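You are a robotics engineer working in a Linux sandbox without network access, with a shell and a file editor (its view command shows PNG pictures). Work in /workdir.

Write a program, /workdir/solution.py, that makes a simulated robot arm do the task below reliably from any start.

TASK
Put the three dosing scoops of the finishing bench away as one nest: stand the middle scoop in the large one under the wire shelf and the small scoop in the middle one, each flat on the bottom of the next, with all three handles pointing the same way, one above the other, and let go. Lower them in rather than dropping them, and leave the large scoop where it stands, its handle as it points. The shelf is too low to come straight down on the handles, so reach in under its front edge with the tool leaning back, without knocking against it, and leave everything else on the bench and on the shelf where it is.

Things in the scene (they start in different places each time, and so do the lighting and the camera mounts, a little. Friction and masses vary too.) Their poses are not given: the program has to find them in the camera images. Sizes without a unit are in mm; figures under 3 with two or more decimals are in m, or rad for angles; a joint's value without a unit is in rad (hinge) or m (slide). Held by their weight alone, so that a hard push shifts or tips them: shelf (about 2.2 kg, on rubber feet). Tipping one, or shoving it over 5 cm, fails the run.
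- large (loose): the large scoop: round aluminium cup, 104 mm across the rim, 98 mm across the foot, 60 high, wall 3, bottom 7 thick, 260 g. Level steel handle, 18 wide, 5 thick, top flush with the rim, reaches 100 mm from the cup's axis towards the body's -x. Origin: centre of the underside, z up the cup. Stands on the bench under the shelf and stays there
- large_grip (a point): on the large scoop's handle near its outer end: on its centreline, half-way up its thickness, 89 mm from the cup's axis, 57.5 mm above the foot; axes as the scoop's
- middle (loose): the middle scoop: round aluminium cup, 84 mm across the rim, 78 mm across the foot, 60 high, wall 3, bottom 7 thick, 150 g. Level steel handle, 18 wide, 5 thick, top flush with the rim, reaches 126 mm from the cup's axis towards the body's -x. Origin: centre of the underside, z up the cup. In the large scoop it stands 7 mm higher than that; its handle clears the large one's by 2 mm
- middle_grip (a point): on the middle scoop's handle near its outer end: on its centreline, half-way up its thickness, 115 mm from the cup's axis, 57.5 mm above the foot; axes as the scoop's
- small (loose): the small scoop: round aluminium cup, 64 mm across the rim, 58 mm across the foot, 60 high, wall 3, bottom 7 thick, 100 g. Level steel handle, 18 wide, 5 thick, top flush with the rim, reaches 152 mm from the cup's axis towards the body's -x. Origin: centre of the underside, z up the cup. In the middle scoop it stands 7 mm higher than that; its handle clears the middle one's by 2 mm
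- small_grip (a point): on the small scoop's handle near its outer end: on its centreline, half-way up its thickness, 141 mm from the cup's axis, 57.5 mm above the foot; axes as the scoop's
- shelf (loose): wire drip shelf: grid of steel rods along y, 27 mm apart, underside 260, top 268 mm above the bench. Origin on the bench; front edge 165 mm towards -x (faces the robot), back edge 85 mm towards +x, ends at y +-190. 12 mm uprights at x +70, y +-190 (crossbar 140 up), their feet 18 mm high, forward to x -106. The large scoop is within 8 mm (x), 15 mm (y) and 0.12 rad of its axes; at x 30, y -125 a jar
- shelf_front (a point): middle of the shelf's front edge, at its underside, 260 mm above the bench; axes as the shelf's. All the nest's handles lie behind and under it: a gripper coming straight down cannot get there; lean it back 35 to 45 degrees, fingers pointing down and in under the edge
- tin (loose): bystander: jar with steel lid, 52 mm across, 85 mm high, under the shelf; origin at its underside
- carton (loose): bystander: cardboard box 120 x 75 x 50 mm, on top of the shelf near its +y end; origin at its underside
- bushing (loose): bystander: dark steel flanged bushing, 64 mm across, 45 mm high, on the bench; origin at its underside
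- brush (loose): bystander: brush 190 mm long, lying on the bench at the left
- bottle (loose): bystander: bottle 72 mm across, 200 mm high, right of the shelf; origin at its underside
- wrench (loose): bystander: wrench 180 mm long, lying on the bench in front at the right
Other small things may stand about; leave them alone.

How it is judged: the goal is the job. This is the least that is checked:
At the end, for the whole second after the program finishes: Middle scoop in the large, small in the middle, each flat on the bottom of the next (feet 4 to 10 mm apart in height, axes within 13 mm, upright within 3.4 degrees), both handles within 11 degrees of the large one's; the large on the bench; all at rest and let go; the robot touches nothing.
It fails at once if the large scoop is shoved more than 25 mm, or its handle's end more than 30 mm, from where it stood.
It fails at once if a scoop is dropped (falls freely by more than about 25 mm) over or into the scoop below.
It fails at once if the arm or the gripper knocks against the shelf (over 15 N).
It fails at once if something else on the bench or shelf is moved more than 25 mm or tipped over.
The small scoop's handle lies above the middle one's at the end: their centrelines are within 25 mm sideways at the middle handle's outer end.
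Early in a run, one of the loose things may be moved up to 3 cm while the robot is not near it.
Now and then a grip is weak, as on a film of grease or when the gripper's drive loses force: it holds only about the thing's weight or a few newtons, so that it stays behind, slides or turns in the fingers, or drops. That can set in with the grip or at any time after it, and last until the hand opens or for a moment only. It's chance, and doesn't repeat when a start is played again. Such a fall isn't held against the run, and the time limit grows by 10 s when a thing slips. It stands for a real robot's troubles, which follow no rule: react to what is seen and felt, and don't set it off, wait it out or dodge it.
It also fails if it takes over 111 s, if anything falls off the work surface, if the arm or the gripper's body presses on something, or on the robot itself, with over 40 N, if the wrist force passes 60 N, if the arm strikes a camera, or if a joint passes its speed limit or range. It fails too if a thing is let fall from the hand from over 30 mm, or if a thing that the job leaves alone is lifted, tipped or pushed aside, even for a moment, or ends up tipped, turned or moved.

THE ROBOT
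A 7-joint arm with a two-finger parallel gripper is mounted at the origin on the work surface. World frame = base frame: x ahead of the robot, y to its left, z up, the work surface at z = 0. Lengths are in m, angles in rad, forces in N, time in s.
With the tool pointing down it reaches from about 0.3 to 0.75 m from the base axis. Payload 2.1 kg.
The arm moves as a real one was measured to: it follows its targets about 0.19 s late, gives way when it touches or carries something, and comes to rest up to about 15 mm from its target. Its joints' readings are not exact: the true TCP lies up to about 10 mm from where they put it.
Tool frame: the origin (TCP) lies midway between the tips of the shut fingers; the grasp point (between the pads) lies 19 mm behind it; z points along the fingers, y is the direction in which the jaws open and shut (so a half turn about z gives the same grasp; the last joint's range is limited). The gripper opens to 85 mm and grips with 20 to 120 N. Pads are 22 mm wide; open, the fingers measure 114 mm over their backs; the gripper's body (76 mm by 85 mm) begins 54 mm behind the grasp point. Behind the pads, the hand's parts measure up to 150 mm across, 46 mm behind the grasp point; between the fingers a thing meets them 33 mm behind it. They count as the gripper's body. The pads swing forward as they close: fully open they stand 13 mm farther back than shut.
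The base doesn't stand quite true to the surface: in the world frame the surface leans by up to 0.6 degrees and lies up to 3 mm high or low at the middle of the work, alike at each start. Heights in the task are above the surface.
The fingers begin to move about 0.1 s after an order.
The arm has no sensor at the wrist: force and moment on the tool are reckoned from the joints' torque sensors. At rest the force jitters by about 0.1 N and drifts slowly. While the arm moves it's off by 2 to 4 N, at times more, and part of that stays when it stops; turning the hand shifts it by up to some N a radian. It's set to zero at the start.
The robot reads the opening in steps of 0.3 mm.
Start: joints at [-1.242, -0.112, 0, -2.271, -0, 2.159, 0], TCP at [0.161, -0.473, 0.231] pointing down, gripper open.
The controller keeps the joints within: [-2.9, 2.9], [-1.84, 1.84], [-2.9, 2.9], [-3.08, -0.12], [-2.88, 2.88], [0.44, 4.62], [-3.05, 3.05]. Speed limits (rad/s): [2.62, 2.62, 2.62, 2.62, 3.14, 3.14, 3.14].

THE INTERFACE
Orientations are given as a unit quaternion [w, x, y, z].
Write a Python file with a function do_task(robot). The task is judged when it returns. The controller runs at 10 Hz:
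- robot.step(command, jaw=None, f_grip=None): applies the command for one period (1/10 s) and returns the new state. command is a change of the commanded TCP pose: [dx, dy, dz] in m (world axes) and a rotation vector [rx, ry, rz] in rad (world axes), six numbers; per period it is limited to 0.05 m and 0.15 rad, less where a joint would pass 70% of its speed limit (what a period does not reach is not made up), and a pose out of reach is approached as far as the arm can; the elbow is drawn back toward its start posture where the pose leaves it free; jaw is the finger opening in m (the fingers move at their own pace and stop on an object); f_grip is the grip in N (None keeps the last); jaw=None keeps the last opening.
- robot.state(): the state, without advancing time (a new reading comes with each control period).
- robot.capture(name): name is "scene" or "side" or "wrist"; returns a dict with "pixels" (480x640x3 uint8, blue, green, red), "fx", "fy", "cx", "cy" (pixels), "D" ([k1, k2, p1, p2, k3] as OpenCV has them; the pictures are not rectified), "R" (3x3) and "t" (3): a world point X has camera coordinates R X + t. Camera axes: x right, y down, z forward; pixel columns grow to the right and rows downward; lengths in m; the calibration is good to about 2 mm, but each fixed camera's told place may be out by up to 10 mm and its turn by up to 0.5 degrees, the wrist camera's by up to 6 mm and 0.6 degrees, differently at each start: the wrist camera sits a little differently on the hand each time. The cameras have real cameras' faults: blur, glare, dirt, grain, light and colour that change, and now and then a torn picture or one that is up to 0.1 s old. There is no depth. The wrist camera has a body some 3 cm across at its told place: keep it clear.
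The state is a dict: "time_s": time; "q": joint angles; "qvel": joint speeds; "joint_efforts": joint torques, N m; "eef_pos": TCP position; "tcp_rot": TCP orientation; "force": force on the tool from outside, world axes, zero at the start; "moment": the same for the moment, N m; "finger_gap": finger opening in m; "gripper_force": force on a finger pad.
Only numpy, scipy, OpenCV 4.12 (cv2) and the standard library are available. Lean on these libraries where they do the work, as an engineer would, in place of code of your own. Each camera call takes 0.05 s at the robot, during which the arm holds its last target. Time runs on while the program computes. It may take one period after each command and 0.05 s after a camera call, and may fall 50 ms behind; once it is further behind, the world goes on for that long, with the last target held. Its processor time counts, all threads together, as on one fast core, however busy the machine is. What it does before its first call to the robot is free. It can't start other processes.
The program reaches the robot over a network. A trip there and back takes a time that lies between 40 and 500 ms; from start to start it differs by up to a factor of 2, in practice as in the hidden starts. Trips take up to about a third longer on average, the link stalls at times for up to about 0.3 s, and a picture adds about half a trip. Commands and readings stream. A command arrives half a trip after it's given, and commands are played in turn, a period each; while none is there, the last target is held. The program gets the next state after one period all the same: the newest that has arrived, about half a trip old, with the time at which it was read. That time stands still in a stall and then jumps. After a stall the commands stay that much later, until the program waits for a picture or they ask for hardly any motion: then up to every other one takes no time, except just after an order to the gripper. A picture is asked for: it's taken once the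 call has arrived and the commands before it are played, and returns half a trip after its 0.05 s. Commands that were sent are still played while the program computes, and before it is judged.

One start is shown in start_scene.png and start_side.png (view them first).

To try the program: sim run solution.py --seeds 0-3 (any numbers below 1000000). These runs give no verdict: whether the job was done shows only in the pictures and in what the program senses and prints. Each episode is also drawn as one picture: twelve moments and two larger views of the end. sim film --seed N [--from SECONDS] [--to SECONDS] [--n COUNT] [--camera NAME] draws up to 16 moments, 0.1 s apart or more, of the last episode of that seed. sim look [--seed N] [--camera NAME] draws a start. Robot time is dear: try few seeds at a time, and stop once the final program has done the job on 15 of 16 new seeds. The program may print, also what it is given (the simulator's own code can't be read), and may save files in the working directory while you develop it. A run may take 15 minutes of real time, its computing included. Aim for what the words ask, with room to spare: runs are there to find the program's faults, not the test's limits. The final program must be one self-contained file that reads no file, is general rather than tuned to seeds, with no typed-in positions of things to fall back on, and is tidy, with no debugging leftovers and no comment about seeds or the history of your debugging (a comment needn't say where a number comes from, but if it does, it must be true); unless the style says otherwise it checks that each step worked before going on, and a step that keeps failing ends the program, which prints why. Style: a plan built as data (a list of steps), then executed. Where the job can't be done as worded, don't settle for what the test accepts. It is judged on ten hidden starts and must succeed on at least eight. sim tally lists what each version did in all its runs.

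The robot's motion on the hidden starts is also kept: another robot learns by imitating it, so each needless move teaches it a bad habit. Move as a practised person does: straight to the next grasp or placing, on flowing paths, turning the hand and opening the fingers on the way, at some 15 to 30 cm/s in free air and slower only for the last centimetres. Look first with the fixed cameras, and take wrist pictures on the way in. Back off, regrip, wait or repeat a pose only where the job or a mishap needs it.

View /workdir/start_scene.png

View /workdir/start_side.png

```bash
cd /workdir; ls -la; sim --help; sim run --help; sim look --help; sim film --help; nproc; python3 -V; python3 -c "import scipy, numpy; print(scipy.__version__, numpy.__version__)"
```

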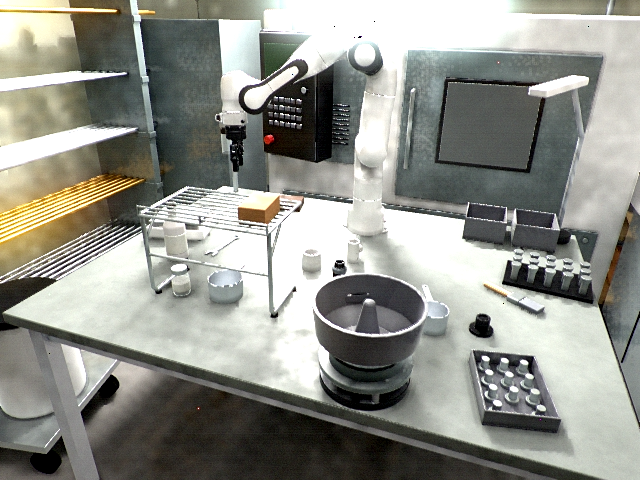

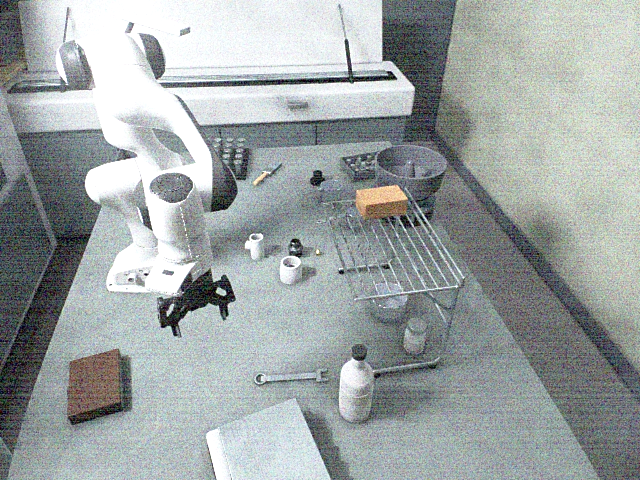

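```text
total 1204
drwxr-xr-x  3 agent agent   4096 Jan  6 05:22 .
drwxr-xr-x 23 root  root    4096 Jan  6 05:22 ..
drwxr-xr-x  2 agent agent   4096 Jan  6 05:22 pics
-rw-r--r--  1 agent agent 518447 Jan  1  1970 start_scene.png
-rw-r--r--  1 agent agent 698117 Jan  1  1970 start_side.png
usage: sim [-h] {run,look,film,tally} ...

positional arguments:
  {run,look,film,tally}

options:
  -h, --help            show this help message and exit
usage: sim run [-h] [--seeds SEEDS] [--film] program

positional arguments:
  program

options:
  -h, --help     show this help message and exit
  --seeds SEEDS
  --film
usage: sim look [-h] [--seed SEED] [--camera CAMERA]

options:
  -h, --help       show this help message and exit
  --seed SEED
  --camera CAMERA
usage: sim film [-h] [--seed SEED] [--from START] [--to STOP] [--n N]
                [--camera CAMERA]

options:
  -h, --help       show this help message and exit
  --seed SEED
  --from START
  --to STOP
  --n N
  --camera CAMERA
4
Python 3.13.15
1.16.1 2.3.5
```

```bash
cd /workdir; for s in 1 2 3; do sim look --seed $s; done; sim look --seed 1 --camera wrist; ls pics; sim tally
```

```text
picture: /workdir/pics/look_1.png
picture: /workdir/pics/look_2.png
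picture: /workdir/pics/look_3.png
picture: /workdir/pics/look_4.png
look_1.png
look_2.png
look_3.png
look_4.png
no runs yet
```

View /workdir/pics/look_1.png

View /workdir/pics/look_2.png

View /workdir/pics/look_3.png

View /workdir/pics/look_4.png

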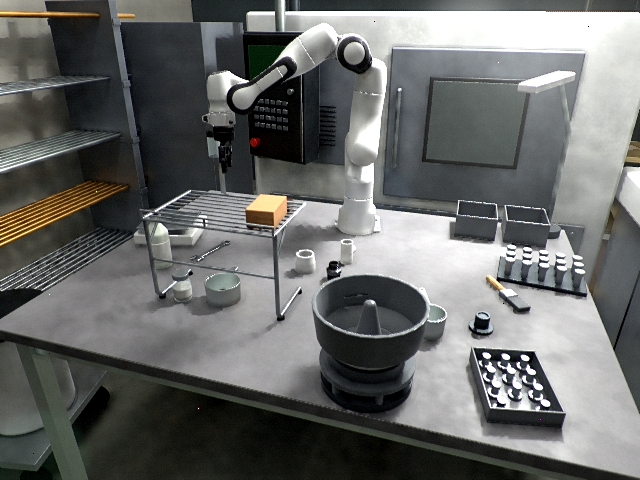

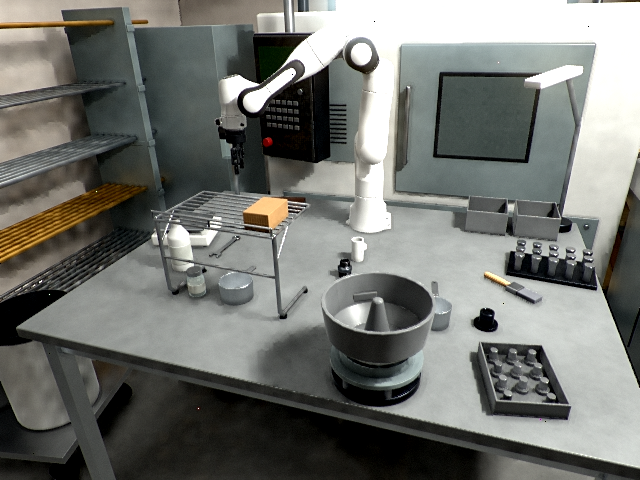

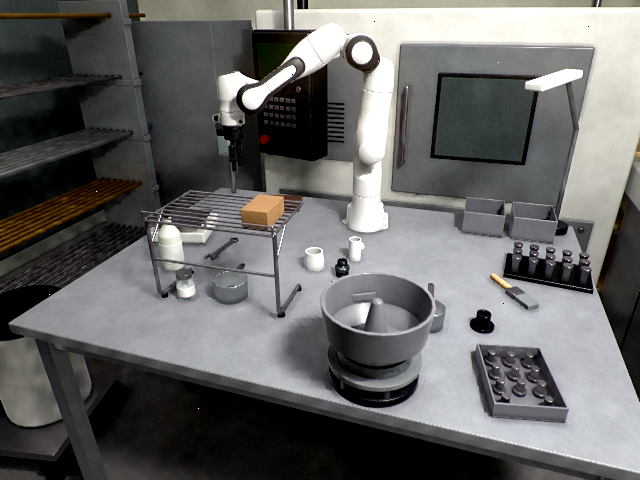

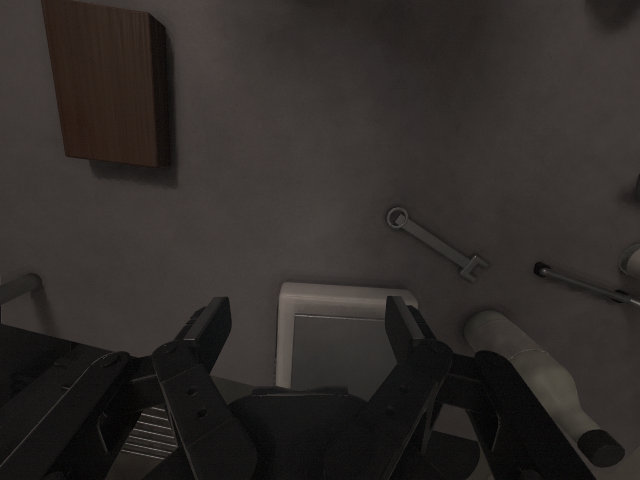

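```bash
cd /workdir; for s in 1 2 3 4; do sim look --seed $s --camera side; done; python3 -c "
import cv2,numpy as np
ims=[cv2.resize(cv2.imread(f'pics/look_{i}.png')[110:410,180:500],None,fx=2.5,fy=2.5,interpolation=cv2.INTER_CUBIC) for i in range(5,9)]
cv2.imwrite('v.png',np.vstack([np.hstack(ims[:2]),np.hstack(ims[2:])]))"
```

View /workdir/v.png

```text
picture: /workdir/pics/look_5.png
picture: /workdir/pics/look_6.png
picture: /workdir/pics/look_7.png
picture: /workdir/pics/look_8.png
```

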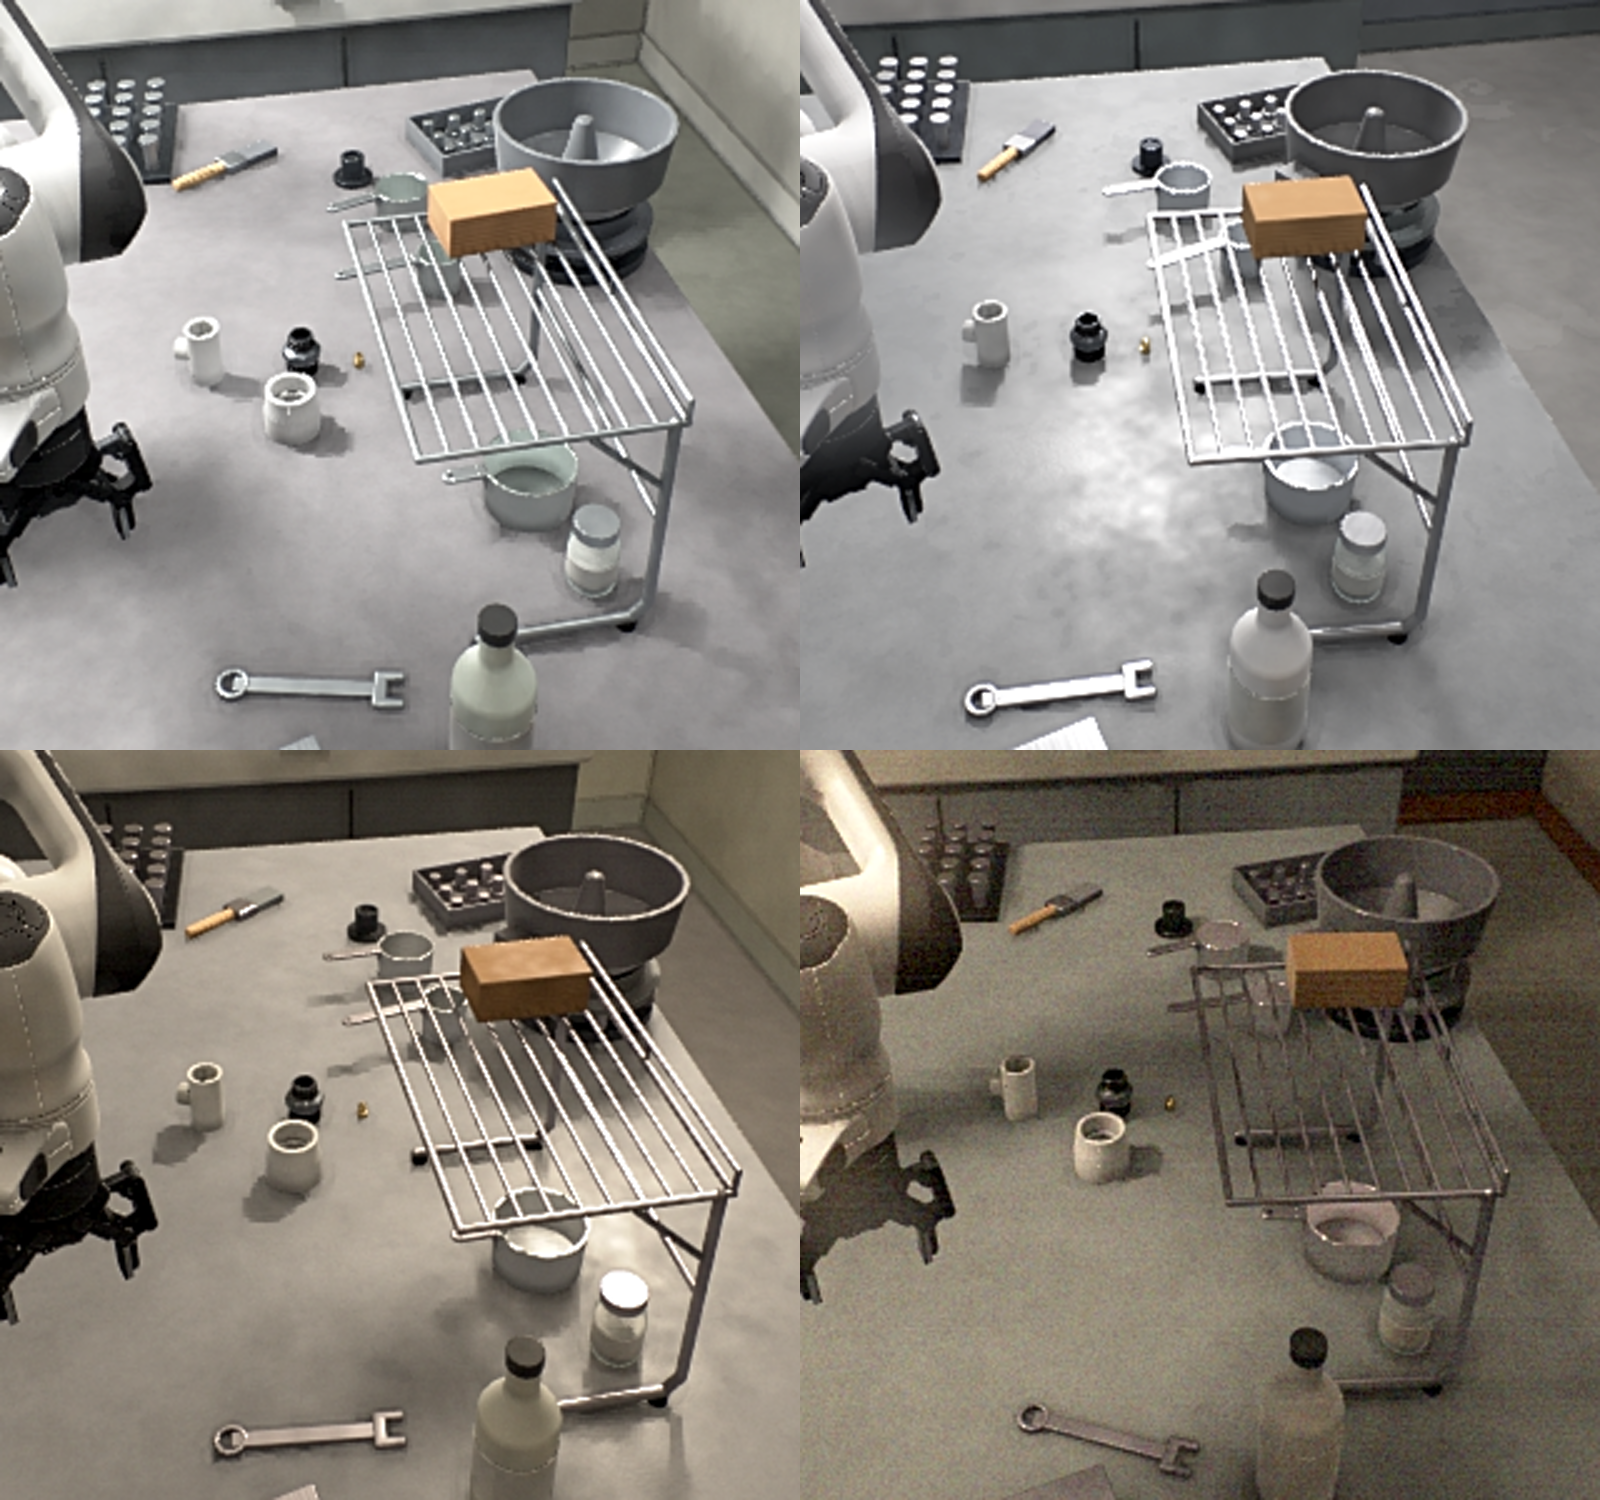

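```bash
cd /workdir; mkdir -p data; cat > probe0.py <<'E'
import pickle,time,numpy as np
def do_task(robot):
    s=robot.state(); print(s)
    out={}
    for n in ("scene","side","wrist"):
        c=robot.capture(n); out[n]=c
        print(n,{k:v for k,v in c.items() if k!='pixels'}, -np.array(c['R']).T@np.array(c['t']), robot.state()['time_s'])
    out['state']=robot.state()
    pickle.dump(out,open('/workdir/data/p0.pkl','wb'))
E
sim run probe0.py --seeds 1; ls data pics
```

```text
seed 1: ran (2.05 s)
  peaks (forces smoothed over 0.04 s; joint_speed as a share of its limit): {'wrist_N': 0.04, 'joint_speed': 0.0}
  printed:
    {'time_s': 0.0, 'q': array([-1.24199459e+00, -1.11663233e-01,  1.70928160e-04, -2.27039091e+00,
            8.00981717e-06,  2.15935994e+00, -1.19201048e-05]), 'qvel': array([-1.22499839e-03, -1.07420230e-05,  1.45807905e-03,  9.46441396e-04,
            6.71879236e-04,  1.10628679e-03,  1.05459733e-03]), 'joint_efforts': array([-1.76626860e-01, -2.64826843e+01, -2.77603995e-01,  2.28568317e+01,
            6.84771096e-01,  2.38738836e+00,  2.56922370e-02]), 'eef_pos': array([ 0.16160935, -0.47340681,  0.23154607]), 'tcp_rot': array([ 1.88955224e-04,  8.13350140e-01, -5.81774398e-01,  2.53521052e-04]), 'force': array([0., 0., 0.]), 'moment': array([ 0.0024679 , -0.00564645,  0.00167056]), 'gripper_force': 0.0, 'finger_gap': 0.085284}
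    scene {'fx': 462.02, 'fy': 462.15999999999997, 'cx': 323.15333333333336, 'cy': 241.62666666666667, 'D': array([ 5.900e-03, -4.444e-02, -1.500e-04, -7.000e-05,  3.001e-02]), 'R': array([[-0.29381766,  0.95571292,  0.01685206],
           [ 0.40908472,  0.14166107, -0.90143321],
           [-0.86389865, -0.25796307, -0.43259008]]), 't': array([ 0.13530466, -0.06457316,  1.85062355])} [1.66492197 0.35722763 0.74007284] 0.1833
    side {'fx': 477.0, 'fy': 477.0, 'cx': 327.0, 'cy': 213.9, 'D': array([ 0.16, -0.22,  0.  ,  0.  ,  0.  ]), 'R': array([[ 0.98293354, -0.18247805, -0.02331151],
           [-0.12208865, -0.55229044, -0.82466334],
           [ 0.13760823,  0.81343533, -0.56514329]]), 't': array([-0.48848976,  0.19263509,  1.46824656])} [ 0.30162871 -1.17707176  0.97724136] 0.4333
    wrist {'fx': 268.5133333333333, 'fy': 268.5133333333333, 'cx': 319.5, 'cy': 239.5, 'D': array([0., 0., 0., 0., 0.]), 'R': array([[ 9.46939563e-01,  3.21411333e-01,  4.68221807e-04],
           [ 3.04644354e-01, -8.98003287e-01,  3.17461673e-01],
           [ 1.02456244e-01, -3.00474376e-01, -9.48270988e-01]]), 't': array([-0.00301169, -0.5160182 ,  0.2222578 ])} [ 0.13728222 -0.39563527  0.37457804] 0.6917
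1 run
data:
p0.pkl

pics:
look_1.png
look_2.png
look_3.png
look_4.png
look_5.png
look_6.png
look_7.png
look_8.png
```

```bash
cd /workdir; cat > kin.py <<'E'
import numpy as np
from scipy.spatial.transform import Rotation as Rot
DH=[(0,.333,0),(0,0,-np.pi/2),(0,.316,np.pi/2),(.0825,0,np.pi/2),(-.0825,.384,-np.pi/2),(0,0,np.pi/2),(.088,0,np.pi/2)]
def fk(q):
    T=np.eye(4);Ts=[]
    for (a,d,al),t in zip(DH,q):
        ca,sa,c,s=np.cos(al),np.sin(al),np.cos(t),np.sin(t)
        T=T@np.array([[c,-s,0,a],[s*ca,c*ca,-sa,-d*sa],[s*sa,c*sa,ca,d*ca],[0,0,0,1]]);Ts.append(T)
    return Ts
def qR(q): return Rot.from_quat([q[1],q[2],q[3],q[0]]).as_matrix()
E
python3 - <<'E'
import pickle,cv2,numpy as np
from kin import *
np.set_printoptions(precision=4,suppress=True)
d=pickle.load(open('data/p0.pkl','rb'));s=d['state']
T=fk(s['q'])[-1];R=qR(s['tcp_rot'])
print(T[:3,:3].T@(s['eef_pos']-T[:3,3]),T[:3,:3].T@R)
c=d['wrist'];print(R.T@(-c['R'].T@c['t']-s['eef_pos']),c['R']@R)
def bp(c,u,v,z):
    K=np.array([[c['fx'],0,c['cx']],[0,c['fy'],c['cy']],[0,0,1]])
    p=cv2.undistortPoints(np.array([[[u,v]]],float),K,c['D'])[0,0]
    r=c['R'].T@np.array([*p,1]);o=-c['R'].T@c['t'];return o+r*(z-o[2])/r[2]
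S=d['side']
f=lambda x,y:(180+x/2.5,110+y/2.5)
for n,x,y,z in [('large',530,465,.06),('lh',445,477,.06),('mid',402,188,.06),('midh',328,208,.06),('small',440,258,.06),('smh',337,275,.06),('bush',352,180,0),('tee',207,375,0),('teetop',203,325,.07),('coupl',292,430,0),('black',302,365,0),('brass',358,362,0),('shelf fr',416,460,.264),('shelf fl',346,222,.264),('foot',408,388,0),('bottle',497,622,.2),('bowl',585,120,.22),('wrench',310,685,0)]:
    print(n,bp(S,*f(x,y),z))
E
```

```text
[-0.     -0.      0.2804] [[ 1.  0.  0.]
 [-0.  1. -0.]
 [-0.  0.  1.]]
[-0.0814 -0.0021 -0.1431] [[ 0.0017 -1.     -0.0005]
 [ 0.9485  0.0018 -0.3168]
 [ 0.3168  0.0001  0.9485]]
large [ 0.6246 -0.2791  0.06  ]
lh [ 0.5309 -0.2784  0.06  ]
mid [0.6097 0.3179 0.06  ]
midh [0.4931 0.2865 0.06  ]
small [0.6221 0.126  0.06  ]
smh [0.4785 0.1165 0.06  ]
bush [0.5566 0.4577 0.    ]
tee [0.2927 0.0186 0.    ]
teetop [0.2954 0.0314 0.07  ]
coupl [ 0.3852 -0.1059  0.    ]
black [0.4136 0.0124 0.    ]
brass [0.4851 0.0031 0.    ]
shelf fr [ 0.4607 -0.4539  0.264 ]
shelf fl [ 0.4655 -0.0724  0.264 ]
foot [ 0.5373 -0.0602 -0.    ]
bottle [ 0.4984 -0.5775  0.2   ]
bowl [0.8293 0.1741 0.22  ]
wrench [ 0.3568 -0.4575  0.    ]
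```

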